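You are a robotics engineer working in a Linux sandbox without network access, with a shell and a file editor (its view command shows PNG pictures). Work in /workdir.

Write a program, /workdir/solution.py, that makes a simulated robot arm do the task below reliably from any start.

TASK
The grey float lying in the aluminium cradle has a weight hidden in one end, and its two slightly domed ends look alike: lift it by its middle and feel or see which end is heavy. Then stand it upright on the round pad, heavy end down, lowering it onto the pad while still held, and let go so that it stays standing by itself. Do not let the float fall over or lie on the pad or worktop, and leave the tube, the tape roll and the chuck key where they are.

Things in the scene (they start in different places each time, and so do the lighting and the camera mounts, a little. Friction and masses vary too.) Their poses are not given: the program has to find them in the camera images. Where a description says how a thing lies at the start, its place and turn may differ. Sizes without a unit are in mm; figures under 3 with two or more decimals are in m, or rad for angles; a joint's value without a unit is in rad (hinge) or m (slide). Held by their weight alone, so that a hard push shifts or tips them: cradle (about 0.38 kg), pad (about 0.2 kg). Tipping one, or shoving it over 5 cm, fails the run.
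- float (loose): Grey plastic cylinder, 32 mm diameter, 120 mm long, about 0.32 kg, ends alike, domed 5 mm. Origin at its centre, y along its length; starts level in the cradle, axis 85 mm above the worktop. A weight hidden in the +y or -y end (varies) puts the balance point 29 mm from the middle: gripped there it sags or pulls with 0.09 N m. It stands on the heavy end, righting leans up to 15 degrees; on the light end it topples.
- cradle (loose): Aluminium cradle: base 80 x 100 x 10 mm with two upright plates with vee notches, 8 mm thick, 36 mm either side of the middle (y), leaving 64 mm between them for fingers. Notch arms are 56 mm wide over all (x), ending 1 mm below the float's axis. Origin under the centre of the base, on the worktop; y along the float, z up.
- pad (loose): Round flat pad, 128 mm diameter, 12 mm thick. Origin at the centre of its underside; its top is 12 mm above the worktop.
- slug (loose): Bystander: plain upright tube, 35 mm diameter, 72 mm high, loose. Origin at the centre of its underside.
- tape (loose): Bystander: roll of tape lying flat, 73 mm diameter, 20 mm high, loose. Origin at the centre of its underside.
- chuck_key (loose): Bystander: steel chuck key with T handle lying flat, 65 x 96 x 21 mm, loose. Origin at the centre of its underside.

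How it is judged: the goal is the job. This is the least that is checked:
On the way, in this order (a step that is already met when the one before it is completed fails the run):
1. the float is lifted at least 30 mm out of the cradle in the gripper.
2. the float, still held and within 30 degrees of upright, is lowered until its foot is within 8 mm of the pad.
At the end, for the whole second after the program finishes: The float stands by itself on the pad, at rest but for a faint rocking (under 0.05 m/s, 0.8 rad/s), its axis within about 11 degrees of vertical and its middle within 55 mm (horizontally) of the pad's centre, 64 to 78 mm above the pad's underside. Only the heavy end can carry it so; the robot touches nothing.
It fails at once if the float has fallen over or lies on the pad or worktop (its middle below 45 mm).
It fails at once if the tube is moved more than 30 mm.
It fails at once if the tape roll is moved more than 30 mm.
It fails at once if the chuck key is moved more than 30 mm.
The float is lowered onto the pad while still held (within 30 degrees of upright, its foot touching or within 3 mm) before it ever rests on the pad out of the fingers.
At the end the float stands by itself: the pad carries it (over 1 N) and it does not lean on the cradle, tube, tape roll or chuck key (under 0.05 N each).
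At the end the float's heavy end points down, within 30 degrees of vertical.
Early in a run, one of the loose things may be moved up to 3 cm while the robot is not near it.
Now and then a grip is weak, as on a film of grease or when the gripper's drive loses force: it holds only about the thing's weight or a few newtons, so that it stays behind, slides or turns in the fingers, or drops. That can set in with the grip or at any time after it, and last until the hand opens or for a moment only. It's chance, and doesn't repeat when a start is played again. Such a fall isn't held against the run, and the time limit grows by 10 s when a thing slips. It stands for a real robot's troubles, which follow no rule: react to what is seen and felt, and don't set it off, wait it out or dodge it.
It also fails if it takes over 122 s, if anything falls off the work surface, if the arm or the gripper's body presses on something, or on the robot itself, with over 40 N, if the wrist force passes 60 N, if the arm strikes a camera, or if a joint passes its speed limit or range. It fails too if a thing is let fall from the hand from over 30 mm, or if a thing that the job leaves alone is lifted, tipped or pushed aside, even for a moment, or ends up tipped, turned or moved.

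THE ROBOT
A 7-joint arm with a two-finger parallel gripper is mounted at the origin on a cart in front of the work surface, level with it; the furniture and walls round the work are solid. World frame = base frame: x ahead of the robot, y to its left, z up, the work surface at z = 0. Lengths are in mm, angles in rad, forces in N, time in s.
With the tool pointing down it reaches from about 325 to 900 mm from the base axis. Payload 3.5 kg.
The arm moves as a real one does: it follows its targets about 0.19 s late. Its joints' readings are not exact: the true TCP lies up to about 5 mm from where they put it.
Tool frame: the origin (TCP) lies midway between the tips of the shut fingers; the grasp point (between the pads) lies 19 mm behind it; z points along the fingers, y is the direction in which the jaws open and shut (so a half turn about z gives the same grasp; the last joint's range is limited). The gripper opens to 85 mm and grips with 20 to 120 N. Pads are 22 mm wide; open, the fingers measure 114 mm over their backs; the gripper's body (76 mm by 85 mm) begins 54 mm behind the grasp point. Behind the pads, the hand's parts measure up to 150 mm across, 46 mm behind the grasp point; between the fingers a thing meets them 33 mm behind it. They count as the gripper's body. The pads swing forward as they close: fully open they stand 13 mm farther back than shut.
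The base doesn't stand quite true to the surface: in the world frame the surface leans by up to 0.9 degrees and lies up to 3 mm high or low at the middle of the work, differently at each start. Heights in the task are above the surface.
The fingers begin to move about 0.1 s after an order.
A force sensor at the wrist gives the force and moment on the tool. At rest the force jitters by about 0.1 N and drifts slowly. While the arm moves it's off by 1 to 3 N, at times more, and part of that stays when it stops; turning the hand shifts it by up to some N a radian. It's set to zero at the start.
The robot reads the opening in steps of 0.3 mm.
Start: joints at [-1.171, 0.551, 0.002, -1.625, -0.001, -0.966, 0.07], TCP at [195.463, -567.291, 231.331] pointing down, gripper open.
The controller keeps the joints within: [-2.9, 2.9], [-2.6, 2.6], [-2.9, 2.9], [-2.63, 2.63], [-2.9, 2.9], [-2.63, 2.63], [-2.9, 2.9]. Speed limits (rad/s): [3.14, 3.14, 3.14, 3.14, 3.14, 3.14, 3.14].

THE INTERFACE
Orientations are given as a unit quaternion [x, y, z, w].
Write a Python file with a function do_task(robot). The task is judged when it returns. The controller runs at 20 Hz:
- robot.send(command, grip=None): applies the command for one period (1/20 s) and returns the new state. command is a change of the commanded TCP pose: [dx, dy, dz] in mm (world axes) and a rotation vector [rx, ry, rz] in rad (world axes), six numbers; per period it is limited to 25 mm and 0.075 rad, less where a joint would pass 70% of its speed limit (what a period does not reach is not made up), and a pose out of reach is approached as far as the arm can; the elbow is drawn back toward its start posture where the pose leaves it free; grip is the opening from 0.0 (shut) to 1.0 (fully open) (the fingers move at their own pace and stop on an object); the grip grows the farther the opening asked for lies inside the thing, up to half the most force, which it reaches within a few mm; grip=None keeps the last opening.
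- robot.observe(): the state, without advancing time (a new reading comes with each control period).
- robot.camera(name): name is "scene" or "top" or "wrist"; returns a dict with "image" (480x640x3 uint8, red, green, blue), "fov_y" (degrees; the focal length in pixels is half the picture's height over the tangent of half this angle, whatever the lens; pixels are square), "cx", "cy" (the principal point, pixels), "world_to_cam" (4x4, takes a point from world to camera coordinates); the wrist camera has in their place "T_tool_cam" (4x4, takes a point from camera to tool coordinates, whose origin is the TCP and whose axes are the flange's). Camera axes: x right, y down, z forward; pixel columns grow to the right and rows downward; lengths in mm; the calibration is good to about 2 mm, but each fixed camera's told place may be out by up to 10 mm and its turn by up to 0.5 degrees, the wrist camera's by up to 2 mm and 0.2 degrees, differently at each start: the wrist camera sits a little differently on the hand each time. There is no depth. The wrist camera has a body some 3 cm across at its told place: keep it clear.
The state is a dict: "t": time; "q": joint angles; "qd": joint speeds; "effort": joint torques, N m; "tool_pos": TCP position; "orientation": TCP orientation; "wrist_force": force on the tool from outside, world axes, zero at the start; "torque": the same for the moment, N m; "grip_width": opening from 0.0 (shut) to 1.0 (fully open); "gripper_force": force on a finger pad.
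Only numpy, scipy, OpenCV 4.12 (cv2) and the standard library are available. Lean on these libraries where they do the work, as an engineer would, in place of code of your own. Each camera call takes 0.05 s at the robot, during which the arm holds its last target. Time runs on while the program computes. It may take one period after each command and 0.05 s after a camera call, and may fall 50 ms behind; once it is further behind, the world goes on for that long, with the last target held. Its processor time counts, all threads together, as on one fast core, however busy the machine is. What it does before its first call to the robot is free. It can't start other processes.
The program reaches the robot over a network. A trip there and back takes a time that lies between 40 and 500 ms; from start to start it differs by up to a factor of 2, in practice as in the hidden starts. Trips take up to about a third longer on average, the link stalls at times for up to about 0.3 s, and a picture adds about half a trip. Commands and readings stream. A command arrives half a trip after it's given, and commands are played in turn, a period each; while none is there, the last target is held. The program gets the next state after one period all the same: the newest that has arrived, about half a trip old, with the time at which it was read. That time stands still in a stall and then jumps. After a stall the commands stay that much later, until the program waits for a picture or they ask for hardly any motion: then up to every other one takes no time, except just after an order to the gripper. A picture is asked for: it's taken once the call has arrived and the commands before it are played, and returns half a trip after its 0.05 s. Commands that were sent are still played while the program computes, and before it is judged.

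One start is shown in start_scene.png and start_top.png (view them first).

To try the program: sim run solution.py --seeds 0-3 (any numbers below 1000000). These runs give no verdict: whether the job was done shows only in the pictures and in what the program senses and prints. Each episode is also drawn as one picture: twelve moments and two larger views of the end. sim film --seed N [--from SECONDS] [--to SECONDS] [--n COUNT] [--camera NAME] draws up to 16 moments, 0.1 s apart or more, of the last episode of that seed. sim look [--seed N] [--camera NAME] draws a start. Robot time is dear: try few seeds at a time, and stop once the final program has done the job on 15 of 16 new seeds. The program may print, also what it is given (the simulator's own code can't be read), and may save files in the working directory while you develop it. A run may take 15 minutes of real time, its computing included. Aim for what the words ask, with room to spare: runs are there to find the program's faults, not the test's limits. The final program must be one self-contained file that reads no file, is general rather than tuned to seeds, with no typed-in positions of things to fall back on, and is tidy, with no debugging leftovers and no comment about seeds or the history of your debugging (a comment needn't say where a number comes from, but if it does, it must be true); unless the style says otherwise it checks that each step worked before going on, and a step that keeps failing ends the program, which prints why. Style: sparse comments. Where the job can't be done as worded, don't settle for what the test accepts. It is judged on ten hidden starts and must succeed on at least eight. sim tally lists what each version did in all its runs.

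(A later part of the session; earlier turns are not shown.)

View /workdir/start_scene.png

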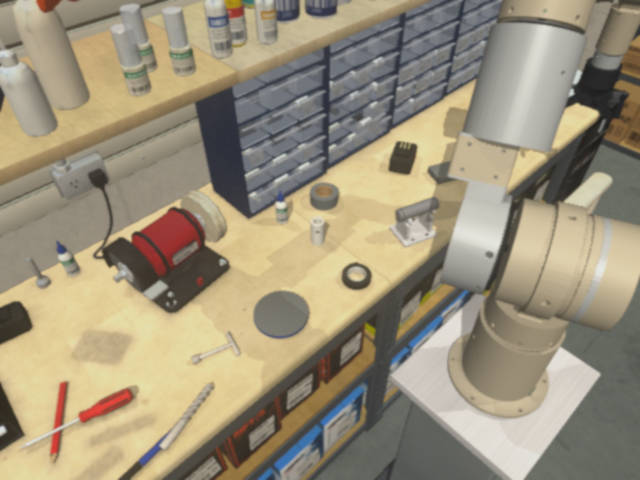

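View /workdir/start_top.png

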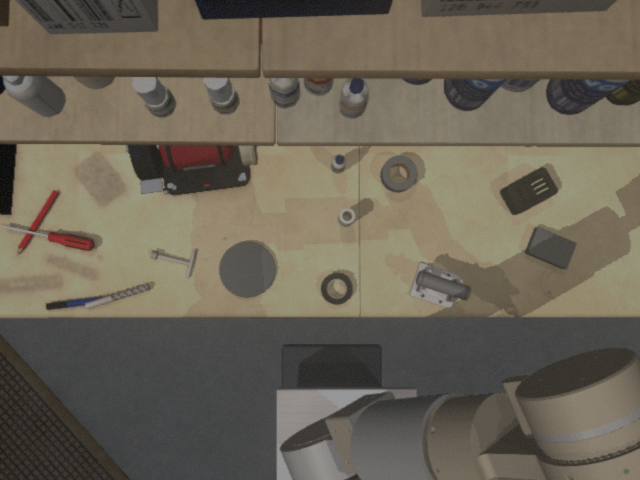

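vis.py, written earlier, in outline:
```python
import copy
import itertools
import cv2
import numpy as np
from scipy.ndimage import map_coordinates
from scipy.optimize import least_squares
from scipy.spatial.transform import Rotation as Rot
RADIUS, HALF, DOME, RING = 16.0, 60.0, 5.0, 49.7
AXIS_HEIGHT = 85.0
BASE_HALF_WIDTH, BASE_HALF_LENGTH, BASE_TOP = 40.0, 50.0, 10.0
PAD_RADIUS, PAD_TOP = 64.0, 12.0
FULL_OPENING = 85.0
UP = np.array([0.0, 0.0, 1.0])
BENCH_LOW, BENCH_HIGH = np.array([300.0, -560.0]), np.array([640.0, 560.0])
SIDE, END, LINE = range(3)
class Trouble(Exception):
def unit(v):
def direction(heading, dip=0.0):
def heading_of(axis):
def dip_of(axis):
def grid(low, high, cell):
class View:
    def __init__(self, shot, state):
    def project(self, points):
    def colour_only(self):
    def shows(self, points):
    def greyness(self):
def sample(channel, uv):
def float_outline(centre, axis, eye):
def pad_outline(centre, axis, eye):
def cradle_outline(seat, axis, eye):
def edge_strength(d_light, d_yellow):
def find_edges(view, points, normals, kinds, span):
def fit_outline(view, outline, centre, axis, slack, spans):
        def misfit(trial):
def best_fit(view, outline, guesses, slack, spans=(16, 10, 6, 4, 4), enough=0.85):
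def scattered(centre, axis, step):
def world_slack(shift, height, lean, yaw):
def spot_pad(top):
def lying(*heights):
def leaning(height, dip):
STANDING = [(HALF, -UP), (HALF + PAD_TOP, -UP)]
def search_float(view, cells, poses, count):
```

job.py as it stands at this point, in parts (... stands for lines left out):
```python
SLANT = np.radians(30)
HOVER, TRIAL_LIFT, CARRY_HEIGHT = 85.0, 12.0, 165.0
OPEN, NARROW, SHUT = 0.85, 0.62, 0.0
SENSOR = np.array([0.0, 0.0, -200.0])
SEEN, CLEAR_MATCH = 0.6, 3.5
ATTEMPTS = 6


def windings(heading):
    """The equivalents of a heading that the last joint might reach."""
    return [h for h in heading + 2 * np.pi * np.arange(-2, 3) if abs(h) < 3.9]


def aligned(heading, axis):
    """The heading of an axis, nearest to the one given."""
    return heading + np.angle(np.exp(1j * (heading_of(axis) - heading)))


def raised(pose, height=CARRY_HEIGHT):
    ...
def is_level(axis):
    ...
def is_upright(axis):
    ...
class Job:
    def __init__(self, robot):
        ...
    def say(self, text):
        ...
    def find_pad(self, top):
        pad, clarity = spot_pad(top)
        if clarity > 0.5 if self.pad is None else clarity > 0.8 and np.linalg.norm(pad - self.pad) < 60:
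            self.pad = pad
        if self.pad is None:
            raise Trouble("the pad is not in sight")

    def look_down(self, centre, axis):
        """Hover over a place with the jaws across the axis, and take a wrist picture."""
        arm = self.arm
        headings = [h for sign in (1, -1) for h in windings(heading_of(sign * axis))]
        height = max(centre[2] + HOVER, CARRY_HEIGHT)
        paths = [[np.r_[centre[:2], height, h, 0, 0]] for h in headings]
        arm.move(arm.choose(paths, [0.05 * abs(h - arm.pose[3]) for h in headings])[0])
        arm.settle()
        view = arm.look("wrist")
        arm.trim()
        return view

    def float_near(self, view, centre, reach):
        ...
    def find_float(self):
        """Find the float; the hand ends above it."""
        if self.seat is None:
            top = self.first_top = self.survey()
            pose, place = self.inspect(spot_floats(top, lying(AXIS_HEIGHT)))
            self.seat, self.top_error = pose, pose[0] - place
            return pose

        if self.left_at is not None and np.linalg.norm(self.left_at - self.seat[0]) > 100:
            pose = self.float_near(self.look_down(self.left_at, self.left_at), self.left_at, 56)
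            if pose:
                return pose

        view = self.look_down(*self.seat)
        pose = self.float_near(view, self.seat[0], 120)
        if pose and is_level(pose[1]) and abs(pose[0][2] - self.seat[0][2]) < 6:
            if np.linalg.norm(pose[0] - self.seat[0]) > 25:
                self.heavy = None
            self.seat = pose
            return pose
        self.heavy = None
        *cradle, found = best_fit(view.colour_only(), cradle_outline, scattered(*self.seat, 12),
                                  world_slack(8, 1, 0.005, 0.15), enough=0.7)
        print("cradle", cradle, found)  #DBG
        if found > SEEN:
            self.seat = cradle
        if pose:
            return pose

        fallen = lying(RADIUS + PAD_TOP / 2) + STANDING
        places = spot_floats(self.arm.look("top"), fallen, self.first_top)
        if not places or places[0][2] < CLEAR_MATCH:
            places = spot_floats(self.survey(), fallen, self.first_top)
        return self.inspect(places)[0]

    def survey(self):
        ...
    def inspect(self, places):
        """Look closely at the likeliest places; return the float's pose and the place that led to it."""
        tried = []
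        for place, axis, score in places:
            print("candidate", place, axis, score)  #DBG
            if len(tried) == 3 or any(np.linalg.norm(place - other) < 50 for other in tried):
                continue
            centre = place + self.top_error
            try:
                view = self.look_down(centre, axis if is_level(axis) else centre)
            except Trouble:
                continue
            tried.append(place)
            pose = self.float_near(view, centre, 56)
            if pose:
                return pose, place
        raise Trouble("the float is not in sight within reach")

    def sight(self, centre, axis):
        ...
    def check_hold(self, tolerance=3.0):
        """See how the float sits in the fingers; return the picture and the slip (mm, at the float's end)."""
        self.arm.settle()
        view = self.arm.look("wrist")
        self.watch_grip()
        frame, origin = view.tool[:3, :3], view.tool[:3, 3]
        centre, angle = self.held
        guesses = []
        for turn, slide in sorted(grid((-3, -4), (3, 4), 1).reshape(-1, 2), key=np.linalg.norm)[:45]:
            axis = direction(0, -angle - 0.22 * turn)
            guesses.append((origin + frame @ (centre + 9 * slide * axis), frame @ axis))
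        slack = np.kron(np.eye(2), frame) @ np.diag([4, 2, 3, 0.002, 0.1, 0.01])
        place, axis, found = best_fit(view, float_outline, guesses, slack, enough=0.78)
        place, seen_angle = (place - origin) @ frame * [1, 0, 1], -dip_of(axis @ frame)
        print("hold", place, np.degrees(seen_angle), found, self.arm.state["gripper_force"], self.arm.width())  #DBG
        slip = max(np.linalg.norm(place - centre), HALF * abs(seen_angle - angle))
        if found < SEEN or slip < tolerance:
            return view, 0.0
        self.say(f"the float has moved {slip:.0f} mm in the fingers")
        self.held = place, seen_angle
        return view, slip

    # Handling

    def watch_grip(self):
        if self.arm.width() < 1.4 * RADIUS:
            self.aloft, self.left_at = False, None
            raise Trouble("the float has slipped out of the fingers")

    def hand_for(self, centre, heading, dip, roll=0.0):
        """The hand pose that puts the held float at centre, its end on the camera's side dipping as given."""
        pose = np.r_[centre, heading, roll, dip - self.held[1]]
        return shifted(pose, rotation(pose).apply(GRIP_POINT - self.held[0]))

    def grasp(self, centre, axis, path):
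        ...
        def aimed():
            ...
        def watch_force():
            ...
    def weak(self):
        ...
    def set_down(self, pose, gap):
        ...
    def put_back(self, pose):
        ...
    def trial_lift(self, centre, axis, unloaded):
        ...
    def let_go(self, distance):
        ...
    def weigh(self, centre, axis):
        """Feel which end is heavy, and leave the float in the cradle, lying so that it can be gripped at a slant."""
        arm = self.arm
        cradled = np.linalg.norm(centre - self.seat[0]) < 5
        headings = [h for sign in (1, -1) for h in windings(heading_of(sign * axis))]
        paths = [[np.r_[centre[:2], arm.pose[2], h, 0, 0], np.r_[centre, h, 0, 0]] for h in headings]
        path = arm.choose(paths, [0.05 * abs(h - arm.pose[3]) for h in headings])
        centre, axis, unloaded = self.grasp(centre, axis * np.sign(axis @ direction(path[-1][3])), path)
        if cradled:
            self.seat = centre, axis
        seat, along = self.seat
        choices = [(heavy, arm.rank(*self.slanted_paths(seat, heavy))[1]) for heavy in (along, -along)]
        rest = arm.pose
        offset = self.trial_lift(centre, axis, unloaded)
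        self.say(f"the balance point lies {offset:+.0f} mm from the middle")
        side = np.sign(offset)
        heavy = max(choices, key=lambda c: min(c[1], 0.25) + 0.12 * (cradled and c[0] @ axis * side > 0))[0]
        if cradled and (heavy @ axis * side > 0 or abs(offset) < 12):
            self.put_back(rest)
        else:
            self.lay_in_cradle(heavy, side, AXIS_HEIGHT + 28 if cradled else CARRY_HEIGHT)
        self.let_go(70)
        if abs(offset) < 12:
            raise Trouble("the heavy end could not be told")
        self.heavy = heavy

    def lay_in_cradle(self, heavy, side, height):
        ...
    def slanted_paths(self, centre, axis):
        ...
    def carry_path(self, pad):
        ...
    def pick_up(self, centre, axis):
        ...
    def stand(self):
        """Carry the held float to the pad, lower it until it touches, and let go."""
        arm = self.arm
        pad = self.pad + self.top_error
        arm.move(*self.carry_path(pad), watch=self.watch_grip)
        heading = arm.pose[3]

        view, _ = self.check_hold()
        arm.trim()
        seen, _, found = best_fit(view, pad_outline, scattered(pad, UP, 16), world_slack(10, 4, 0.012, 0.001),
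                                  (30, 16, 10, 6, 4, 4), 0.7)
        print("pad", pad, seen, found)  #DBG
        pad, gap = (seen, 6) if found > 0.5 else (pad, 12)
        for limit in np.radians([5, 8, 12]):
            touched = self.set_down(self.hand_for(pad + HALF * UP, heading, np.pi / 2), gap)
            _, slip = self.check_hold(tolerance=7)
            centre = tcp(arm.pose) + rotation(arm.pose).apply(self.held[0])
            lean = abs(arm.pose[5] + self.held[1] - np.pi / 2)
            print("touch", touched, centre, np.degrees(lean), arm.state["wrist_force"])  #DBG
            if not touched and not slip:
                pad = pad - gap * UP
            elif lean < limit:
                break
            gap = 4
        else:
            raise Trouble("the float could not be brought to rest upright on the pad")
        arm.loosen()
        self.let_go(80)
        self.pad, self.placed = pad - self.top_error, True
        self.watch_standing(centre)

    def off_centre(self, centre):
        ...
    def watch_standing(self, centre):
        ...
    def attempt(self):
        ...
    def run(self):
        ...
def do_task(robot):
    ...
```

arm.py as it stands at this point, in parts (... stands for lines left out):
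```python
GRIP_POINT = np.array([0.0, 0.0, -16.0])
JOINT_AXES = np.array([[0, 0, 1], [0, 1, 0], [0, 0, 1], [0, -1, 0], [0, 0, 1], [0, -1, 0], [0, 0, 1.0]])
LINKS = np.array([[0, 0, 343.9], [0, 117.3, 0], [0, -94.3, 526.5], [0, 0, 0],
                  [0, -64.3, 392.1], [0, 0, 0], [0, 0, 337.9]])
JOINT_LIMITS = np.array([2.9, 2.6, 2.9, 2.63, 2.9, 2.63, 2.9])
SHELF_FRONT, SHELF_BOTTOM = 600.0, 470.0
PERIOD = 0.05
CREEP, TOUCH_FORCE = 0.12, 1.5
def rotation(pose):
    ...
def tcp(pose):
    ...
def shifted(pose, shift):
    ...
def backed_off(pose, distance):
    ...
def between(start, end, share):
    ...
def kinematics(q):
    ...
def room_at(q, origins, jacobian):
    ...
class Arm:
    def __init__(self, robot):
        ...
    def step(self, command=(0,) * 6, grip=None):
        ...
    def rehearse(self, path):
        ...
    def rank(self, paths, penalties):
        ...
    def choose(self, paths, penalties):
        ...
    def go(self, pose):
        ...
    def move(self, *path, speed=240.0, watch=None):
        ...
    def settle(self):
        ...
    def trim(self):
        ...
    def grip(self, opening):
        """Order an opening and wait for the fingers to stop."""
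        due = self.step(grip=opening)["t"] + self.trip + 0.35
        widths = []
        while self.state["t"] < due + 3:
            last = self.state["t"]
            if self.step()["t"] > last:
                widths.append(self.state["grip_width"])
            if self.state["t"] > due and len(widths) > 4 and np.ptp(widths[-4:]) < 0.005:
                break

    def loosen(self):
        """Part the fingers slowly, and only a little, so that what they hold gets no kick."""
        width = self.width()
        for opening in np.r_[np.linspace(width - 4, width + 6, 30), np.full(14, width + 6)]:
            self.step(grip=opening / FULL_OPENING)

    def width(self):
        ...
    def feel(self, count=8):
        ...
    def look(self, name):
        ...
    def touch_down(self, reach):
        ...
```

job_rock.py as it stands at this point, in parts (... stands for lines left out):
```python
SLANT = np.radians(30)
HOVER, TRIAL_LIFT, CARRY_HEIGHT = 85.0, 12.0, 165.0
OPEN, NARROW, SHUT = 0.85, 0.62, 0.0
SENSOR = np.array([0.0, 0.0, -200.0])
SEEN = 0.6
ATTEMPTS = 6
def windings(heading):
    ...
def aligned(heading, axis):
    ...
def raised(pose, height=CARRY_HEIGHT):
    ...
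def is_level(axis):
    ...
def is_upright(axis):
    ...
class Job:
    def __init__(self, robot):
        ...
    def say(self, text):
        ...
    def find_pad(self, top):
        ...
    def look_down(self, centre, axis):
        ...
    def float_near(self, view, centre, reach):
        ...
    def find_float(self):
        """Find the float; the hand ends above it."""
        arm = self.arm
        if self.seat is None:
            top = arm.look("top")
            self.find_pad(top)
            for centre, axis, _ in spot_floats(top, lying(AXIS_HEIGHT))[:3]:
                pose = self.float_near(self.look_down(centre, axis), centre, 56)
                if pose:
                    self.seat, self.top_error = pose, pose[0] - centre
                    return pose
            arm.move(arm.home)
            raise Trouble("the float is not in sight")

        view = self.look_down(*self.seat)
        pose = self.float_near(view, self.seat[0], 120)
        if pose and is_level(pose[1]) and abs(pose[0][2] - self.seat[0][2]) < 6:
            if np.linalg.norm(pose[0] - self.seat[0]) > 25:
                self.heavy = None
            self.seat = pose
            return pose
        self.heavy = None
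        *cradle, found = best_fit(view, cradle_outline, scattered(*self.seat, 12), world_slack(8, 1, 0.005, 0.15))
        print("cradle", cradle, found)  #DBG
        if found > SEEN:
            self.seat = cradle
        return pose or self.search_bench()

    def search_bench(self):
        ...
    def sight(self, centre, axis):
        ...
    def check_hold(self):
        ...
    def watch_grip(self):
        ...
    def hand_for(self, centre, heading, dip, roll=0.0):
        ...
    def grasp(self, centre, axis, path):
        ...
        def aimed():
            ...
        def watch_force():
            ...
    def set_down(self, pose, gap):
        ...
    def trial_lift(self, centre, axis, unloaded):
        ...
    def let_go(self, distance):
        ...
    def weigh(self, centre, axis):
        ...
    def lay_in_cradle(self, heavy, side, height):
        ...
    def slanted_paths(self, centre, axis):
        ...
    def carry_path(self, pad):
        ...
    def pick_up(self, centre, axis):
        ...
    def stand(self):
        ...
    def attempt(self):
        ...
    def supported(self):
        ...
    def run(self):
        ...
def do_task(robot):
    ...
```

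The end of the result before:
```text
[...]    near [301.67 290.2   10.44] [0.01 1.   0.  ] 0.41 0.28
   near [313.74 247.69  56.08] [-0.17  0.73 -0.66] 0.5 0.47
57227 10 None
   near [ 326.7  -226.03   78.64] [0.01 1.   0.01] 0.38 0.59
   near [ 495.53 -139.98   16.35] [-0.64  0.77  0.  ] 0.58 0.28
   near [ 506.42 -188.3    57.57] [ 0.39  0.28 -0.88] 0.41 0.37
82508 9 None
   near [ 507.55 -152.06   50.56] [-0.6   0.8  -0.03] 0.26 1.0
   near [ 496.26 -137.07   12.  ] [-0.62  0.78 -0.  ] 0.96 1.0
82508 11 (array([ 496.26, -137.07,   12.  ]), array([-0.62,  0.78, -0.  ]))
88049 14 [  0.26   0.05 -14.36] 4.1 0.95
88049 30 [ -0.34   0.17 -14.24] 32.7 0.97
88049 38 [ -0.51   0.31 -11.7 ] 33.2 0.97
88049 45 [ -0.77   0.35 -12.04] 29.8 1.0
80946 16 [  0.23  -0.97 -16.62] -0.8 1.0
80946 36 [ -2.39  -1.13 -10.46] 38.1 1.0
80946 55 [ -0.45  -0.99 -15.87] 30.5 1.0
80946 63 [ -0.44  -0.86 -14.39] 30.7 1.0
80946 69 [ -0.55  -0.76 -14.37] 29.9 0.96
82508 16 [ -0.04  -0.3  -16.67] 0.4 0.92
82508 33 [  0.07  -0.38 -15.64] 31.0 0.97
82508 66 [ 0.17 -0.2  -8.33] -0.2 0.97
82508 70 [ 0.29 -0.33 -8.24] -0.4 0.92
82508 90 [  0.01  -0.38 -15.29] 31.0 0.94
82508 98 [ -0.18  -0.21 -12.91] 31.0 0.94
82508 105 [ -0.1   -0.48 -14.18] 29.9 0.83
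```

```bash
cd /workdir; cat vis.py arm.py job.py hook.py | sed 's/+ 0.12 \* (cradled/- 0.5 * (cradled/' > inj.py; sim run inj.py --seeds 9,10
```

```text
seed 9: ran (59.54 s, 1.68 s of it while the program computed)
  peaks (forces smoothed over 0.04 s; joint_speed as a share of its limit): {'wrist_N': 15.21, 'joint_speed': 0.5}
  printed:
    candidate [ 410.266 -158.104   85.224] [-0.227  0.974 -0.   ] 3.557014354281647
    rooms [0.442 0.542] 1
    near [ 400.149 -165.251   85.434] [-0.215  0.977 -0.009] 0.9789450103725609
    rooms [0.42 0.48] 1
    sight [ 400.027 -165.411   85.412] [ 0.215 -0.977  0.008] 0.9658179087199785
    sight [ 400.326 -165.478   85.411] [ 0.216 -0.976  0.011] 0.9226220933261874
    held (array([ -0.064,  -0.   , -15.704]), np.float64(-0.010792668969135779))
    rooms [ 0.45   0.479  0.38   0.077 -0.259] 2
    rooms [-0.326  0.028  0.329 -0.088 -0.311] 2
    hold [ -0.211   0.    -15.559] -0.04680216277584766 0.9201865544655372 59.478283524513245 30.0983606557377
    load [-0.012 -0.133 -3.694  0.085  0.033 -0.001] [85.677 33.339 -0.865]
    [ 14.8 s] the balance point lies +25 mm from the middle
    rooms [0.355] 0
    hold [ -0.117   0.    -15.616] -0.033013572484827815 0.9549227165776377 59.48791265487671 30.0983606557377
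    rooms [-0.34   0.011  0.312 -0.122 -0.363] 2
    sight [ 401.738 -169.504   84.792] [-0.211  0.977 -0.004] 0.9764672918705589
    sight [ 401.707 -169.76    85.089] [-0.213  0.977 -0.002] 0.982607368881035
    held (array([ -0.193,   0.   , -16.274]), np.float64(0.5148511232928598))
    hold [ -0.178   0.    -15.455] 29.484972204431568 0.9701425001453319 59.424684047698975 30.0983606557377
    load [-0.049  0.251 -3.593 -0.405 -0.084  0.001] [-88.939 -16.065   1.205]
    offset 25.13886960648989
    rooms [0.328 0.21  0.328 0.328 0.328 0.328 0.328 0.328] 2
    hold [ -0.138   0.    -14.655] 29.900370131114503 1.0 59.60357487201691 30.0983606557377
    pad [477.882 160.853  12.209] [479.347 160.579   7.968] 1.0
    hold [ -0.447   0.    -13.427] 28.43130080378189 0.7934920476158722 59.80765342712402 30.0983606557377
    touch True [479.347 160.579  70.349] 0.0 [-1.296  0.002 -1.923]
    sight [479.862 153.668  68.776] [-0.007  0.117 -0.993] 0.8190912609881518
    sight [480.523 153.577  68.872] [-0.015  0.115 -0.993] 0.8079466429027214
    sight [479.708 153.428  68.844] [-0.004  0.121 -0.993] 0.8079466429027214
    [ 57.6 s] the float stands on its heavy end, 7 mm from the pad's centre, leaning about 7 degrees
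    log 94898
seed 10: ran (83.36 s, 1.63 s of it while the program computed)
  peaks (forces smoothed over 0.04 s; joint_speed as a share of its limit): {'wrist_N': 15.74, 'joint_speed': 0.43}
  printed:
    candidate [442.02  165.066  85.297] [0.409 0.912 0.001] 4.0
    rooms [0.322 0.414] 1
    near [445.324 158.894  83.874] [0.417 0.909 0.007] 1.0
    rooms [0.515 0.581] 1
    sight [445.133 158.643  84.265] [-0.417 -0.909 -0.004] 0.9880235200593537
    sight [444.965 158.628  84.304] [-0.416 -0.909  0.001] 0.9856107606091623
    held (array([  0.091,  -0.   , -15.905]), np.float64(-0.0008524987473787568))
    rooms [-0.378 -0.248  0.096 -0.055 -0.292] 2
    rooms [-0.17  -0.092  0.205  0.417  0.124] 3
    hold [ -0.008  -0.    -12.588] 11.245336327662235 1.0 59.88110303878784 30.0983606557377
    [ 16.1 s] the float has moved 12 mm in the fingers
    load [-0.728 -0.087 -2.953  0.034  0.098 -0.031] [ 33.529  98.305 -31.315]
    [ 20.0 s] the grip does not hold the float firmly
    rooms [0.409 0.47 ] 0
    near [447.015 158.178  84.17 ] [0.419 0.908 0.005] 1.0
    rooms [0.516 0.55 ] 1
    sight [446.708 158.403  84.518] [-0.418 -0.908 -0.002] 1.0
    sight [446.722 158.425  84.383] [-0.418 -0.909  0.002] 0.9856107606091623
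    held (array([  0.142,  -0.   , -15.614]), np.float64(-0.001562629172297298))
    rooms [-0.382 -0.26   0.081 -0.054 -0.292] 2
    rooms [-0.161 -0.087  0.209  0.421  0.113] 3
    hold [  0.379  -0.    -15.333] 0.2875147219396043 0.9759000729485332 59.45032775402069 30.0983606557377
    load [-0.071  0.023 -3.321  0.09  -0.045 -0.001] [ 89.826 -44.589  -1.172]
    [ 34.6 s] the balance point lies +30 mm from the middle
    rooms [0.448] 0
    hold [  0.359  -0.    -14.999] 0.03876455915019791 1.0 59.45140063762665 30.0983606557377
    rooms [-0.171 -0.09   0.293  0.481  0.087] 2
    sight [443.903 156.11   84.113] [ 0.424  0.906 -0.004] 1.0
    sight [443.881 156.064  83.66 ] [ 0.422  0.906 -0.004] 0.982607368881035
    held (array([ -0.288,  -0.   , -15.535]), np.float64(0.5257516390433411))
    hold [ -0.169  -0.    -14.489] 30.22735554308108 1.0 59.39722180366516 30.377049180327862
    load [ 0.038  0.068 -3.405 -0.358  0.166  0.012] [-74.684  33.651  11.95 ]
    offset 24.053887868323336
    rooms [-0.466  0.06  -0.425  0.406 -0.373  0.446 -0.278  0.446] 3
    hold [ -0.151  -0.    -13.882] 28.831647260595542 1.0 59.5628821849823 30.377049180327862
    pad [ 431.304 -218.172   10.576] [ 430.666 -217.749   10.255] 1.0
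    hold [ -0.199  -0.    -13.514] 29.49932015605621 0.7810389148386748 59.81004238128662 30.377049180327862
    touch True [ 430.666 -217.749   72.785] 0.0 [ 0.385  0.391 -0.993]
    sight [ 434.201 -211.649   71.784] [-0.036 -0.081 -0.996] 0.8647082541190648
    sight [ 433.334 -211.295   71.698] [-0.02  -0.09  -0.996] 0.8447585579777193
    sight [ 433.757 -211.395   71.685] [-0.028 -0.09  -0.996] 0.8447585579777193
    [ 81.5 s] the float stands on its heavy end, 7 mm from the pad's centre, leaning about 5 degrees
    log 75079
seed 9 drawn, picture: /workdir/pics/film_17_9.png
seed 10 drawn, picture: /workdir/pics/film_17_10.png
2 run
```

```bash
cd /workdir; cat > t10.py <<'E'
from vis import *
import pickle,glob
np.set_printoptions(precision=2,suppress=True,linewidth=170)
def ol(c,a,e):
    P,N,K=float_outline(c,a,e);m=K!=END;return P[m],N[m],K[m]
for tag in ('88049','57227','80946','82508','94898','75079','318224'):
    log,pics=pickle.load(open(f'd/{tag}.pkl','rb'))
    for n,c,s in pics[-3:]:
        if n!='wrist' or s['grip_width']<.8: continue
        v=View(c,s);F,o=v.tool[:3,:3],v.tool[:3,3];c0=o+F@[0,0,63];d=unit(-F[:,2]*[1,1,0]);R=[]
        for l in (-.1,0,.1):
            c_,a,f=fit_outline(v,ol,c0+60*l*d,unit(-UP-l*d),world_slack(5,4,.15,.05),(16,10,6,4,4));R.append((round(f,2),round(-np.degrees(a@d),1),round(np.degrees(a@np.cross(UP,d)),1),round((c_-c0)@d,1)))
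        print(tag,np.array(R).tolist())
E
python3 t10.py
```

```text
88049 [[0.99, 3.6, -0.1, 2.2], [0.99, 3.8, -0.1, 2.5], [0.99, 4.1, -0.1, 2.8]]
88049 [[0.98, 3.7, -0.0, 2.2], [0.99, 3.9, -0.1, 2.5], [0.99, 4.1, -0.1, 2.8]]
88049 [[0.99, 3.8, -0.1, 2.3], [0.99, 4.0, -0.1, 2.6], [0.99, 4.2, -0.1, 2.9]]
57227 [[1.0, 3.9, -4.7, 4.4], [1.0, 4.1, -4.7, 4.6], [1.0, 4.2, -4.7, 4.8]]
57227 [[1.0, 3.8, -4.8, 4.1], [1.0, 3.9, -4.8, 4.3], [1.0, 4.0, -4.8, 4.4]]
57227 [[0.99, 3.6, -5.1, 4.0], [0.99, 3.7, -5.1, 4.2], [0.99, 3.9, -5.1, 4.4]]
80946 [[0.98, 5.7, -0.4, 5.4], [0.98, 6.0, -0.5, 5.7], [0.98, 6.2, -0.5, 6.0]]
80946 [[0.98, 5.8, -0.5, 5.5], [0.98, 6.0, -0.5, 5.8], [0.98, 6.3, -0.5, 6.1]]
80946 [[0.98, 5.8, -0.5, 5.5], [0.98, 6.0, -0.5, 5.8], [0.98, 6.2, -0.5, 6.0]]
82508 [[0.92, -4.3, -2.6, -7.6], [0.91, -3.9, -2.6, -7.5], [0.92, -3.3, -2.6, -7.2]]
82508 [[0.91, -6.7, -0.9, -8.6], [0.91, -6.4, -0.9, -8.6], [0.91, -6.2, -0.9, -8.5]]
82508 [[0.94, -7.3, -1.8, -8.8], [0.94, -7.1, -1.8, -8.7], [0.94, -6.8, -1.8, -8.7]]
94898 [[0.99, -6.9, 0.4, -7.8], [0.99, -6.7, 0.4, -7.8], [0.99, -6.6, 0.4, -7.7]]
94898 [[0.99, -6.3, 0.9, -7.8], [0.99, -6.2, 0.9, -7.8], [0.99, -6.0, 0.8, -7.7]]
94898 [[0.99, -7.1, 0.3, -7.9], [0.99, -7.0, 0.2, -7.9], [0.99, -6.8, 0.2, -7.8]]
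75079 [[0.92, -5.7, -2.1, -7.7], [0.93, -5.4, -2.1, -7.6], [0.93, -5.2, -2.1, -7.5]]
75079 [[0.94, -6.1, -1.2, -8.1], [0.94, -5.9, -1.3, -8.0], [0.95, -5.8, -1.3, -7.9]]
75079 [[0.91, -5.9, -1.7, -7.9], [0.91, -5.6, -1.7, -7.8], [0.9, -5.3, -1.7, -7.7]]
318224 [[0.98, 6.3, -0.0, 5.3], [0.98, 6.5, -0.1, 5.5], [0.98, 6.6, -0.0, 5.5]]
```

```bash
cd /workdir; python3 - <<'E'
s=open('arm.py').read()
a=s.index("        due = self.step(grip=opening)");b=s.index("    def loosen")
s=s[:a]+'''        widths = [self.width()]
        due = self.step(grip=opening)["t"] + 3
        while self.state["t"] < due:
            last = self.state["t"]
            if self.step()["t"] > last:
                widths.append(self.width())
            begun = abs(widths[-1] - widths[0]) > 3 or abs(widths[-1] - opening * FULL_OPENING) < 3
            if begun and len(widths) > 5 and np.ptp(widths[-5:]) < 0.5:
                break

'''+s[b:]
open('arm.py','w').write(s)
s=open('job.py').read()
s=s.replace('''        for turn, slide in sorted(grid((-3, -4), (3, 4), 1).reshape(-1, 2), key=np.linalg.norm)[:45]:
            axis = direction(0, -angle - 0.22 * turn)
            guesses.append((origin + frame @ (centre + 9 * slide * axis), frame @ axis))
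''','''        for turn, slide in sorted(grid((-3, -3), (3, 6), 1).reshape(-1, 2), key=np.linalg.norm):
            if abs(turn * slide) <= 6:
                axis = direction(0, -angle - 0.22 * turn)
                guesses.append((origin + frame @ (centre + 9 * slide * axis), frame @ axis))
''')
s=s.replace('''        pad, gap = (seen, 6) if found > 0.5 else (pad, 12)
''','''        pad, gap = (seen, 6) if found > 0.5 else (pad, 12)
        gap = np.clip(self.held_centre()[2] - HALF - pad[2], 1, gap)
''').replace("            centre = tcp(arm.pose) + rotation(arm.pose).apply(self.held[0])\n","            centre = self.held_centre()\n")
s=s.replace("    def hand_for(",'''    def held_centre(self):
        return tcp(self.arm.pose) + rotation(self.arm.pose).apply(self.held[0])

    def hand_for(''')
s=s.replace('''    def look_down(self, centre, axis):
        """Hover over a place with the jaws across the axis, and take a wrist picture."""
        arm = self.arm
''','''    def look_down(self, centre, axis=UP):
        """Hover over a place, with the jaws across the axis if that is level, and take a wrist picture."""
        arm = self.arm
        axis = axis if is_level(axis) else centre
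''').replace("self.look_down(self.left_at, self.left_at)","self.look_down(self.left_at)").replace("self.look_down(centre, axis if is_level(axis) else centre)","self.look_down(centre, axis)")
s=s.replace("for place, axis, score in places","for place, axis, _ in places").replace('print("candidate", place, axis, score)','print("candidate", place, axis)')
s=s.replace('''def aligned(''','''def either_way(axis):
    return windings(heading_of(axis)) + windings(heading_of(-axis))


def aligned(''').replace("[h for sign in (1, -1) for h in windings(heading_of(sign * axis))]","either_way(axis)")
s=s.replace('''        if clarity > 0.5 if self.pad is None else clarity > 0.8 and np.linalg.norm(pad - self.pad) < 60:
            self.pad = pad
        if self.pad is None:
            raise Trouble("the pad is not in sight")
''','''        if self.pad is None and clarity < 0.5:
            raise Trouble("the pad is not in sight")
        if self.pad is None or (clarity > 0.8 and np.linalg.norm(pad - self.pad) < 60):
            self.pad = pad
''')
open('job.py','w').write(s)
E
cat vis.py arm.py job.py | grep -v '#DBG' > solution.py; awk 'length>120{print FILENAME": "FNR}' solution.py; python3 -m pyflakes solution.py; sed -n '/---- Moving/,$p' solution.py
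```

```text
solution.py: 287
solution.py: 794
# ---- Moving ----

# A hand pose is [x, y, z, heading, roll, tilt]: the grip point, the heading of the camera's side of
# the hand, a roll about that heading, and a tilt that dips the camera's side.
GRIP_POINT = np.array([0.0, 0.0, -16.0])
JOINT_AXES = np.array([[0, 0, 1], [0, 1, 0], [0, 0, 1], [0, -1, 0], [0, 0, 1], [0, -1, 0], [0, 0, 1.0]])
LINKS = np.array([[0, 0, 343.9], [0, 117.3, 0], [0, -94.3, 526.5], [0, 0, 0],
                  [0, -64.3, 392.1], [0, 0, 0], [0, 0, 337.9]])
JOINT_LIMITS = np.array([2.9, 2.6, 2.9, 2.63, 2.9, 2.63, 2.9])
SHELF_FRONT, SHELF_BOTTOM = 600.0, 470.0
PERIOD = 0.05
CREEP, TOUCH_FORCE = 0.12, 1.5


def rotation(pose):
    return Rot.from_euler("ZXY", [pose[3], pose[4] + np.pi, -pose[5]])


def tcp(pose):
    return pose[:3] - rotation(pose).apply(GRIP_POINT)


def shifted(pose, shift):
    return pose + np.r_[shift, 0, 0, 0]


def backed_off(pose, distance):
    return shifted(pose, rotation(pose).apply([0, 0, -distance]))


def between(start, end, share):
    """A pose on the way from start to end, which bends away from the base where that is too near."""
    pose = start + (end - start) * share
    nearest = min(360.0, np.hypot(*start[:2]), np.hypot(*end[:2]))
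    pose[:2] *= max(1.0, nearest / np.hypot(*pose[:2]))
    return pose


def kinematics(q):
    """Joint origins and the TCP, the tool's rotation matrix, and the Jacobian (metres)."""
    frame, origins, axes = np.eye(3), [np.zeros(3)], []
    for axis, link, angle in zip(JOINT_AXES, LINKS, q):
        axes.append(frame @ axis)
        frame = frame @ cv2.Rodrigues(axis * angle)[0]
        origins.append(origins[-1] + frame @ link)
    origins, axes = np.array(origins), np.array(axes)
    return origins, frame * [-1, -1, 1], np.c_[np.cross(axes, origins[-1] - origins[:-1]) / 1000, axes].T


def room_at(q, origins, jacobian):
    """The least of the margins to the joints' limits, the shelf over the bench and the arm's own base."""
    elbow = origins[3] + np.outer([0, LINKS[2, 1]], jacobian[3:, 3]) + [40, 0, 0]
    forearm = np.linspace(origins[4], origins[4] + LINKS[4, 2] * jacobian[3:, 4], 8)
    x, _, z = np.vstack([elbow, forearm, origins[5]]).T
    shelf = np.hypot((SHELF_FRONT - x).clip(0), (SHELF_BOTTOM - z).clip(0)).min()
    return min((JOINT_LIMITS - np.abs(q)).min(), (shelf - 70) / 120, (np.hypot(*origins[5, :2]) - 270) / 200)


class Arm:
    def __init__(self, robot):
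        self.robot = robot
        self.state = robot.observe()
        self.rest_q = np.array(self.state["q"])
        turn = Rot.from_quat(self.state["orientation"])
        heading, roll, tilt = (turn * Rot.from_euler("X", np.pi)).as_euler("ZXY")
        self.pose = np.r_[self.state["tool_pos"] + turn.apply(GRIP_POINT), heading, roll, tilt]
        self.home = self.pose.copy()
        self.trip = 0.5

    def step(self, command=(0,) * 6, grip=None):
        self.state = self.robot.send(list(command), grip)
        return self.state

    def rehearse(self, path):
        """Model the controller along a path: the least room left (rad, or its like), and each leg's joint rate."""
        q, last, room, rates = np.array(self.state["q"]), self.pose, np.inf, []
        for goal in path:
            count = 4 + int(max(np.abs(goal - last)[3:].max() / 0.2, np.linalg.norm((goal - last)[:3]) / 60))
            track = [q]
            for share in np.arange(1, count + 1) / count:
                pose = between(last, goal, share)
                place, turn = tcp(pose), rotation(pose).as_matrix()
                for _ in range(2):
                    origins, frame, jacobian = kinematics(q)
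                    error = np.r_[(place - origins[-1]) / 1000, cv2.Rodrigues(turn @ frame.T)[0].ravel()]
                    pull = 0.1 * np.r_[0, (self.rest_q - q)[1:6], 0]
                    damped = jacobian @ jacobian.T + 1e-5 * np.eye(6)
                    q = q + pull + jacobian.T @ np.linalg.solve(damped, error - jacobian @ pull)
                room = min(room, room_at(q, origins, jacobian))
                track.append(q)
            rates.append(np.abs(np.diff(track, axis=0)).max() * count)
            last = goal
        return room, rates

    def rank(self, paths, penalties):
        """The path that leaves the arm most room, its penalty taken off; and that room."""
        rooms = np.array([self.rehearse(path + path[-1:])[0] for path in paths])
        best = np.argmax(np.minimum(rooms, 0.3) - np.where(rooms < 0, 9, penalties))
        return paths[best], rooms[best]

    def choose(self, paths, penalties):
        path, room = self.rank(paths, penalties)
        if room < 0:
            raise Trouble("the arm has no room for the next move")
        return path

    def go(self, pose):
        self.step(np.r_[tcp(pose) - tcp(self.pose), (rotation(pose) * rotation(self.pose).inv()).as_rotvec()])
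        self.pose = pose

    def move(self, *path, speed=240.0, watch=None):
        """Follow the poses given, easing in and out and rounding the corners."""
        track = [self.pose]
        for goal, rate in zip(path, self.rehearse(path)[1]):
            start, change = track[-1], goal - track[-1]
            duration = max(np.linalg.norm(change[:3]) / speed, np.linalg.norm(change[3:]) / 1.1, rate / 1.6)
            count = int(duration / PERIOD) + 1
            track += [between(start, goal, share) for share in np.arange(1, count + 1) / count]
        window = np.hanning(min(len(track) + 4, 13))[1:-1]
        track = np.pad(track, ((len(window) - 2, len(window) - 1), (0, 0)), mode="edge")
        for pose in np.transpose([np.convolve(column, window / window.sum(), "valid") for column in track.T]):
            self.go(pose)
            if watch:
                watch()

    def settle(self):
        """Wait until the commands sent have been played and the readings show the arm at rest."""
        due = self.state["t"] + self.trip + 0.25
        while self.step()["t"] < due + 1.5:
            twist = kinematics(self.state["q"])[2] @ self.state["qd"]
            if self.state["t"] > due and np.linalg.norm(twist * [1000, 1000, 1000, 150, 150, 150]) < 5:
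                break

    def trim(self):
        """Take out the difference between the pose wanted and the pose read at rest."""
        error = np.r_[tcp(self.pose) - self.state["tool_pos"],
                      (rotation(self.pose) * Rot.from_quat(self.state["orientation"]).inv()).as_rotvec()]
        count = 2 + int(max(np.linalg.norm(error[:3]) / 3, np.linalg.norm(error[3:]) / 0.02))
        for _ in range(count):
            self.step(error / count)

    def grip(self, opening):
        """Order an opening and wait for the fingers to stop."""
        widths = [self.width()]
        due = self.step(grip=opening)["t"] + 3
        while self.state["t"] < due:
            last = self.state["t"]
            if self.step()["t"] > last:
                widths.append(self.width())
            begun = abs(widths[-1] - widths[0]) > 3 or abs(widths[-1] - opening * FULL_OPENING) < 3
            if begun and len(widths) > 5 and np.ptp(widths[-5:]) < 0.5:
                break

    def loosen(self):
        """Part the fingers slowly, and only a little, so that what they hold gets no kick."""
        width = self.width()
        for opening in np.r_[np.linspace(width - 4, width + 6, 30), np.full(14, width + 6)]:
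            self.step(grip=opening / FULL_OPENING)

    def width(self):
        return self.state["grip_width"] * FULL_OPENING

    def feel(self, count=8):
        """The wrist's force and moment, averaged."""
        return np.mean([np.r_[s["wrist_force"], s["torque"]] for s in (self.step() for _ in range(count))], axis=0)

    def look(self, name):
        asked = self.state["t"]
        shot = self.robot.camera(name)
        self.state = self.robot.observe()
        self.trip = np.clip(min(self.trip, (self.state["t"] - asked) / 1.3), 0.1, 0.6)
        return View(shot, self.state)

    def touch_down(self, reach):
        """Creep down until the wrist feels support; tell whether it did."""
        free, lag = self.feel(5)[2], self.state["tool_pos"][2] - tcp(self.pose)[2]
        steps = int(reach / CREEP)
        for i in range(steps + int((self.trip + 0.3) / PERIOD)):
            self.go(shifted(self.pose, -CREEP * UP * (i < steps)))
            if self.state["wrist_force"][2] - free > TOUCH_FORCE:
                overshoot = self.state["tool_pos"][2] - tcp(self.pose)[2] - lag
                self.go(shifted(self.pose, np.clip(overshoot + 0.1, 0, 3) * UP))
                return True
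        return False


# ---- The job ----

SLANT = np.radians(30)
HOVER, TRIAL_LIFT, CARRY_HEIGHT = 85.0, 12.0, 165.0
OPEN, NARROW, SHUT = 0.85, 0.62, 0.0
SENSOR = np.array([0.0, 0.0, -200.0])
SEEN, CLEAR_MATCH = 0.6, 3.5
ATTEMPTS = 6


def windings(heading):
    """The equivalents of a heading that the last joint might reach."""
    return [h for h in heading + 2 * np.pi * np.arange(-2, 3) if abs(h) < 3.9]


def either_way(axis):
    return windings(heading_of(axis)) + windings(heading_of(-axis))


def aligned(heading, axis):
    """The heading of an axis, nearest to the one given."""
    return heading + np.angle(np.exp(1j * (heading_of(axis) - heading)))


def raised(pose, height=CARRY_HEIGHT):
    return np.r_[pose[:2], max(pose[2], height), pose[3:]]


def is_level(axis):
    return abs(dip_of(axis)) < np.radians(7)


def is_upright(axis):
    return abs(dip_of(axis)) > np.radians(75)


class Job:
    def __init__(self, robot):
        self.arm = Arm(robot)
        self.first_top = None
        self.pad = None
        self.top_error = np.zeros(3)
        self.seat = None  # centre and axis of a float lying in the cradle
        self.heavy = None  # direction of the heavy end, while the float is known to lie as it was weighed
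        self.held = None  # the float's centre in the tool frame, and its angle from the tool's x toward z
        self.left_at = None  # where the float was last seen resting, unless it has been dropped since
        self.aloft = self.placed = False

    def say(self, text):
        print(f"[{self.arm.state['t']:5.1f} s] {text}")

    # Finding things

    def find_pad(self, top):
        pad, clarity = spot_pad(top)
        if self.pad is None and clarity < 0.5:
            raise Trouble("the pad is not in sight")
        if self.pad is None or (clarity > 0.8 and np.linalg.norm(pad - self.pad) < 60):
            self.pad = pad

    def look_down(self, centre, axis=UP):
        """Hover over a place, with the jaws across the axis if that is level, and take a wrist picture."""
        arm = self.arm
        axis = axis if is_level(axis) else centre
        headings = either_way(axis)
        height = max(centre[2] + HOVER, CARRY_HEIGHT)
        paths = [[np.r_[centre[:2], height, h, 0, 0]] for h in headings]
        arm.move(arm.choose(paths, [0.05 * abs(h - arm.pose[3]) for h in headings])[0])
        arm.settle()
        view = arm.look("wrist")
        arm.trim()
        return view

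    def float_near(self, view, centre, reach):
        cells = centre[:2] + grid((-reach, -reach), (reach, reach), 4).reshape(-1, 2)
        best, best_found = None, 0.7
        for poses, lean in ((lying(AXIS_HEIGHT), 0.02), (lying(RADIUS, RADIUS + PAD_TOP), 0.01),
                            (STANDING + leaning(55, 50) + leaning(75, 20), 0.15)):
            centre, axis, found = best_fit(view, float_outline, search_float(view, cells, poses, 6),
                                           world_slack(5, 6, lean, 0.15))
            if found > best_found and view.shows(float_outline(centre, axis, view.eye)[0]).mean() > 0.7:
                best, best_found = (centre, axis), found
            if best_found > 0.85:
                break
        return best

    def find_float(self):
        """Find the float; the hand ends above it."""
        if self.seat is None:
            top = self.first_top = self.survey()
            pose, place = self.inspect(spot_floats(top, lying(AXIS_HEIGHT)))
            self.seat, self.top_error = pose, pose[0] - place
            return pose

        if self.left_at is not None and np.linalg.norm(self.left_at - self.seat[0]) > 100:
            pose = self.float_near(self.look_down(self.left_at), self.left_at, 56)
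            if pose:
                return pose

        view = self.look_down(*self.seat)
        pose = self.float_near(view, self.seat[0], 120)
        if pose and is_level(pose[1]) and abs(pose[0][2] - self.seat[0][2]) < 6:
            if np.linalg.norm(pose[0] - self.seat[0]) > 25:
                self.heavy = None
            self.seat = pose
            return pose
        self.heavy = None
        *cradle, found = best_fit(view.colour_only(), cradle_outline, scattered(*self.seat, 12),
                                  world_slack(8, 1, 0.005, 0.15), enough=0.7)
        if found > SEEN:
            self.seat = cradle
        if pose:
            return pose

        fallen = lying(RADIUS + PAD_TOP / 2) + STANDING
        places = spot_floats(self.arm.look("top"), fallen, self.first_top)
        if not places or places[0][2] < CLEAR_MATCH:
            places = spot_floats(self.survey(), fallen, self.first_top)
        return self.inspect(places)[0]

    def survey(self):
        """Take a top picture with the arm out of the way."""
        if not np.allclose(self.arm.pose, self.arm.home):
            self.arm.move(self.arm.home)
            self.arm.settle()
        top = self.arm.look("top")
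        self.find_pad(top)
        return top

    def inspect(self, places):
        """Look closely at the likeliest places; return the float's pose and the place that led to it."""
        tried = []
        for place, axis, _ in places:
            if len(tried) == 3 or any(np.linalg.norm(place - other) < 50 for other in tried):
                continue
            centre = place + self.top_error
            try:
                view = self.look_down(centre, axis)
            except Trouble:
                continue
            tried.append(place)
            pose = self.float_near(view, centre, 56)
            if pose:
                return pose, place
        raise Trouble("the float is not in sight within reach")

    def sight(self, centre, axis):
        """Measure again a float that is not held."""
        self.arm.settle()
        lean = 0.01 if is_level(axis) else 0.05
        centre, axis, found = best_fit(self.arm.look("wrist"), float_outline, scattered(centre, axis, 8)[:9],
                                       world_slack(4, 4, lean, 0.05))
        if found < SEEN:
            raise Trouble("the float is not where it was expected")
        self.left_at = centre
        return centre, axis

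    def check_hold(self, tolerance=3.0):
        """See how the float sits in the fingers; return the picture and the slip (mm, at the float's end)."""
        self.arm.settle()
        view = self.arm.look("wrist")
        self.watch_grip()
        frame, origin = view.tool[:3, :3], view.tool[:3, 3]
        centre, angle = self.held
        guesses = []
        for turn, slide in sorted(grid((-3, -3), (3, 6), 1).reshape(-1, 2), key=np.linalg.norm):
            if abs(turn * slide) <= 6:
                axis = direction(0, -angle - 0.22 * turn)
                guesses.append((origin + frame @ (centre + 9 * slide * axis), frame @ axis))
        slack = np.kron(np.eye(2), frame) @ np.diag([4, 2, 3, 0.002, 0.1, 0.01])
        place, axis, found = best_fit(view, float_outline, guesses, slack, enough=0.78)
        place, seen_angle = (place - origin) @ frame * [1, 0, 1], -dip_of(axis @ frame)
        slip = max(np.linalg.norm(place - centre), HALF * abs(seen_angle - angle))
        if found < SEEN or slip < tolerance:
            return view, 0.0
        self.say(f"the float has moved {slip:.0f} mm in the fingers")
        self.held = place, seen_angle
        return view, slip

    # Handling

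    def watch_grip(self):
        if self.arm.width() < 1.4 * RADIUS:
            self.aloft, self.left_at = False, None
            raise Trouble("the float has slipped out of the fingers")

    def held_centre(self):
        return tcp(self.arm.pose) + rotation(self.arm.pose).apply(self.held[0])

    def hand_for(self, centre, heading, dip, roll=0.0):
        """The hand pose that puts the held float at centre, its end on the camera's side dipping as given."""
        pose = np.r_[centre, heading, roll, dip - self.held[1]]
        return shifted(pose, rotation(pose).apply(GRIP_POINT - self.held[0]))

    def grasp(self, centre, axis, path):
        """Close on the float's middle, axis toward the camera's side; return its pose and the unloaded wrench."""
        arm = self.arm
        *way, pose = path
        low = centre[2] < 45

        def aimed():
            return np.r_[centre + 9 * low * UP, pose[3] if is_upright(axis) else aligned(pose[3], axis), pose[4:]]

        def watch_force():
            if np.linalg.norm(arm.state["wrist_force"] - free) > 9:
                raise Trouble("the hand met something on its way to the float")

        arm.step(grip=NARROW if low else OPEN)
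        arm.move(*way, backed_off(aimed(), 45))
        centre, axis = self.sight(centre, axis)
        arm.trim()
        free = arm.feel(3)[:3]
        arm.move(aimed(), speed=45, watch=watch_force)
        centre, axis = self.sight(centre, axis)
        watch_force()
        unloaded = arm.feel()
        arm.grip(SHUT)
        if not 1.6 * RADIUS < arm.width() < 2.3 * RADIUS:
            raise Trouble(f"the fingers closed to {arm.width():.0f} mm, not on the float")
        to_tool = Rot.from_quat(arm.state["orientation"]).inv()
        self.held = to_tool.apply(centre - arm.state["tool_pos"]) * [1, 0, 1], -dip_of(to_tool.apply(axis))
        return centre, axis, unloaded

    def weak(self):
        return self.arm.state["gripper_force"] < 35

    def set_down(self, pose, gap):
        """Go to gap above the pose and creep down; tell whether the float was felt to land."""
        self.arm.move(shifted(pose, gap * UP), speed=50, watch=self.watch_grip)
        self.arm.settle()
        return self.arm.touch_down(2 * gap + 1) or self.weak()

    def put_back(self, pose):
        self.set_down(pose, 1.5)
        self.aloft = False

    def trial_lift(self, centre, axis, unloaded):
        """Lift the float a little; return how far along its axis the balance point lies from the middle."""
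        arm = self.arm
        rest, self.aloft = arm.pose, True
        arm.move(shifted(rest, TRIAL_LIFT * UP), speed=40, watch=self.watch_grip)
        _, slip = self.check_hold()
        load = arm.feel() - unloaded
        weight = -load[2]
        lever = rotation(arm.pose).apply(self.held[0] - SENSOR)
        moment = 1000 * load[3:] - np.cross(lever, -weight * UP)
        if slip > 9 or weight < 2 or self.weak():
            self.put_back(self.hand_for(centre, rest[3], dip_of(axis), rest[4]))
            raise Trouble("the grip does not hold the float firmly")
        return moment @ np.cross(UP, axis) / weight / max(1 - axis[2] ** 2, 0.1)

    def let_go(self, distance):
        self.arm.grip(OPEN if self.arm.pose[2] > 45 else NARROW)
        self.aloft = False
        self.arm.move(backed_off(self.arm.pose, distance), speed=90)

    def weigh(self, centre, axis):
        """Feel which end is heavy, and leave the float in the cradle, lying so that it can be gripped at a slant."""
        arm = self.arm
        cradled = np.linalg.norm(centre - self.seat[0]) < 5
        headings = either_way(axis)
        paths = [[np.r_[centre[:2], arm.pose[2], h, 0, 0], np.r_[centre, h, 0, 0]] for h in headings]
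        path = arm.choose(paths, [0.05 * abs(h - arm.pose[3]) for h in headings])
        centre, axis, unloaded = self.grasp(centre, axis * np.sign(axis @ direction(path[-1][3])), path)
        if cradled:
            self.seat = centre, axis
        seat, along = self.seat
        choices = [(heavy, arm.rank(*self.slanted_paths(seat, heavy))[1]) for heavy in (along, -along)]
        rest = arm.pose
        offset = self.trial_lift(centre, axis, unloaded)
        self.say(f"the balance point lies {offset:+.0f} mm from the middle")
        side = np.sign(offset)
        heavy = max(choices, key=lambda c: min(c[1], 0.25) + 0.12 * (cradled and c[0] @ axis * side > 0))[0]
        if cradled and (heavy @ axis * side > 0 or abs(offset) < 12):
            self.put_back(rest)
        else:
            self.lay_in_cradle(heavy, side, AXIS_HEIGHT + 28 if cradled else CARRY_HEIGHT)
        self.let_go(70)
        if abs(offset) < 12:
            raise Trouble("the heavy end could not be told")
        self.heavy = heavy

    def lay_in_cradle(self, heavy, side, height):
        """Lay the held float, heavy on the given side of the hand, with that end pointing along heavy."""
        arm = self.arm
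        # A little toward the light end, which keeps the balance point well between the notches.
        centre = self.seat[0] - 4 * heavy
        paths = [[raised(arm.pose, height), raised(self.hand_for(centre, h, 0), height)]
                 for h in windings(heading_of(side * heavy))]
        arm.move(*arm.choose(paths, np.zeros(len(paths))), watch=self.watch_grip)
        self.check_hold()
        arm.trim()
        self.seat, self.left_at = (centre, heavy), centre
        if not self.set_down(self.hand_for(centre, arm.pose[3], 0), 5):
            raise Trouble("the cradle was not felt under the float")

    def slanted_paths(self, centre, axis):
        """Ways to a slanted grip, with the camera on the side of the heavy end, to which axis points."""
        if is_upright(axis):
            headings = np.radians([-120, -100, -80, 80, 100, 120])
            poses = [np.r_[centre, h, 0, np.pi / 2 - SLANT] for h in headings]
            gaps = [np.linalg.norm((centre + 110 * direction(h) - self.seat[0])[:2]) for h in headings]
            penalties = [max(0, 150 - gap) / 50 + 0.2 * (h * centre[1] < 0) for h, gap in zip(headings, gaps)]
        else:
            rolls = np.radians([-24, -12, 0, 12, 24] if is_level(axis) else [0])
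            poses = [np.r_[centre, h, roll, dip_of(axis) - SLANT] for h in windings(heading_of(axis)) for roll in rolls]
            penalties = [0.2 * abs(pose[4]) for pose in poses]
        height = centre[2] + 70 if is_level(axis) else CARRY_HEIGHT
        return [[np.r_[centre[:2], height, pose[3], 0, 0], raised(backed_off(pose, 75), height), backed_off(pose, 75), pose]
                for pose in poses], penalties

    def carry_path(self, pad):
        """The way to hover over the pad, the arm on the side away from the cradle."""
        start = raised(self.arm.pose)
        outward = np.sign(pad[1] - self.seat[0][1])
        paths, penalties = [], []
        for turn in np.radians([-15, 0, 15, 30]):
            hover = self.hand_for(pad + (HALF + 48) * UP, outward * (np.pi / 2 + turn), np.pi / 2)
            turned = np.r_[0.3 * start[:2] + 0.7 * hover[:2], CARRY_HEIGHT, hover[3], 0, 0]
            paths += [[start, raised(hover), hover], [start, np.r_[start[:4], 0, 0], turned, raised(hover), hover]]
            penalties += [0.2 * abs(turn), 0.2 * abs(turn) + 0.04]
        return self.arm.choose(paths, penalties)

    def pick_up(self, centre, axis):
        arm = self.arm
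        centre, axis, unloaded = self.grasp(centre, axis, arm.choose(*self.slanted_paths(centre, axis)))
        rest = arm.pose
        offset = self.trial_lift(centre, axis, unloaded)
        if offset < 0 and not is_upright(axis):
            self.put_back(rest)
            self.heavy = None
            raise Trouble("the heavy end is not where it was thought to be")

    def stand(self):
        """Carry the held float to the pad, lower it until it touches, and let go."""
        arm = self.arm
        pad = self.pad + self.top_error
        arm.move(*self.carry_path(pad), watch=self.watch_grip)
        heading = arm.pose[3]

        view, _ = self.check_hold()
        arm.trim()
        seen, _, found = best_fit(view, pad_outline, scattered(pad, UP, 16), world_slack(10, 4, 0.012, 0.001),
                                  (30, 16, 10, 6, 4, 4), 0.7)
        pad, gap = (seen, 6) if found > 0.5 else (pad, 12)
        gap = np.clip(self.held_centre()[2] - HALF - pad[2], 1, gap)
        for limit in np.radians([5, 8, 12]):
            touched = self.set_down(self.hand_for(pad + HALF * UP, heading, np.pi / 2), gap)
            _, slip = self.check_hold(tolerance=7)
            centre = self.held_centre()
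            lean = abs(arm.pose[5] + self.held[1] - np.pi / 2)
            if not touched and not slip:
                pad = pad - gap * UP
            elif lean < limit:
                break
            gap = 4
        else:
            raise Trouble("the float could not be brought to rest upright on the pad")
        arm.loosen()
        self.let_go(80)
        self.pad, self.placed = pad - self.top_error, True
        self.watch_standing(centre)

    def off_centre(self, centre):
        return np.linalg.norm((centre - self.pad - self.top_error)[:2])

    def watch_standing(self, centre):
        """Look at the float until its rocking has died down."""
        track = []
        while len(track) < 12 and (len(track) < 3 or np.ptp(track[-3:], axis=0).max() > 3):
            seen, axis = self.sight(centre, -UP)
            track.append(seen)
        if not is_upright(axis) or self.off_centre(seen) > 45:
            raise Trouble("the float did not stay standing on the pad")
        self.say(f"the float stands on its heavy end, {self.off_centre(seen):.0f} mm from the pad's centre, "
                 f"leaning about {90 - np.degrees(dip_of(axis)):.0f} degrees")

    def attempt(self):
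        centre, axis = self.find_float()
        if self.placed and is_upright(axis) and self.off_centre(centre) < 45:
            return self.say("the float stands on the pad")
        if abs(dip_of(axis)) > np.radians(30):
            axis = -axis * np.sign(axis[2])
        else:
            if self.heavy is None:
                self.weigh(centre, axis)
                self.find_pad(self.arm.look("top"))
            centre, axis = self.seat
            axis = axis * np.sign(axis @ self.heavy)
        self.pick_up(centre, axis)
        self.stand()

    def run(self):
        troubles = []
        while True:
            try:
                return self.attempt()
            except Trouble as trouble:
                troubles.append(str(trouble))
            if self.aloft:
                return self.say(f"stopping with the float in the hand: {troubles[-1]}")
            self.say(troubles[-1])
            self.let_go(50 if self.arm.pose[2] < 140 else 0)
            self.arm.move(raised(self.arm.pose))
            if troubles.count(troubles[-1]) == 3 or len(troubles) == ATTEMPTS:
                return self.say(f"giving up after {len(troubles)} attempts: {troubles[-1]}")


def do_task(robot):
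    Job(robot).run()
```

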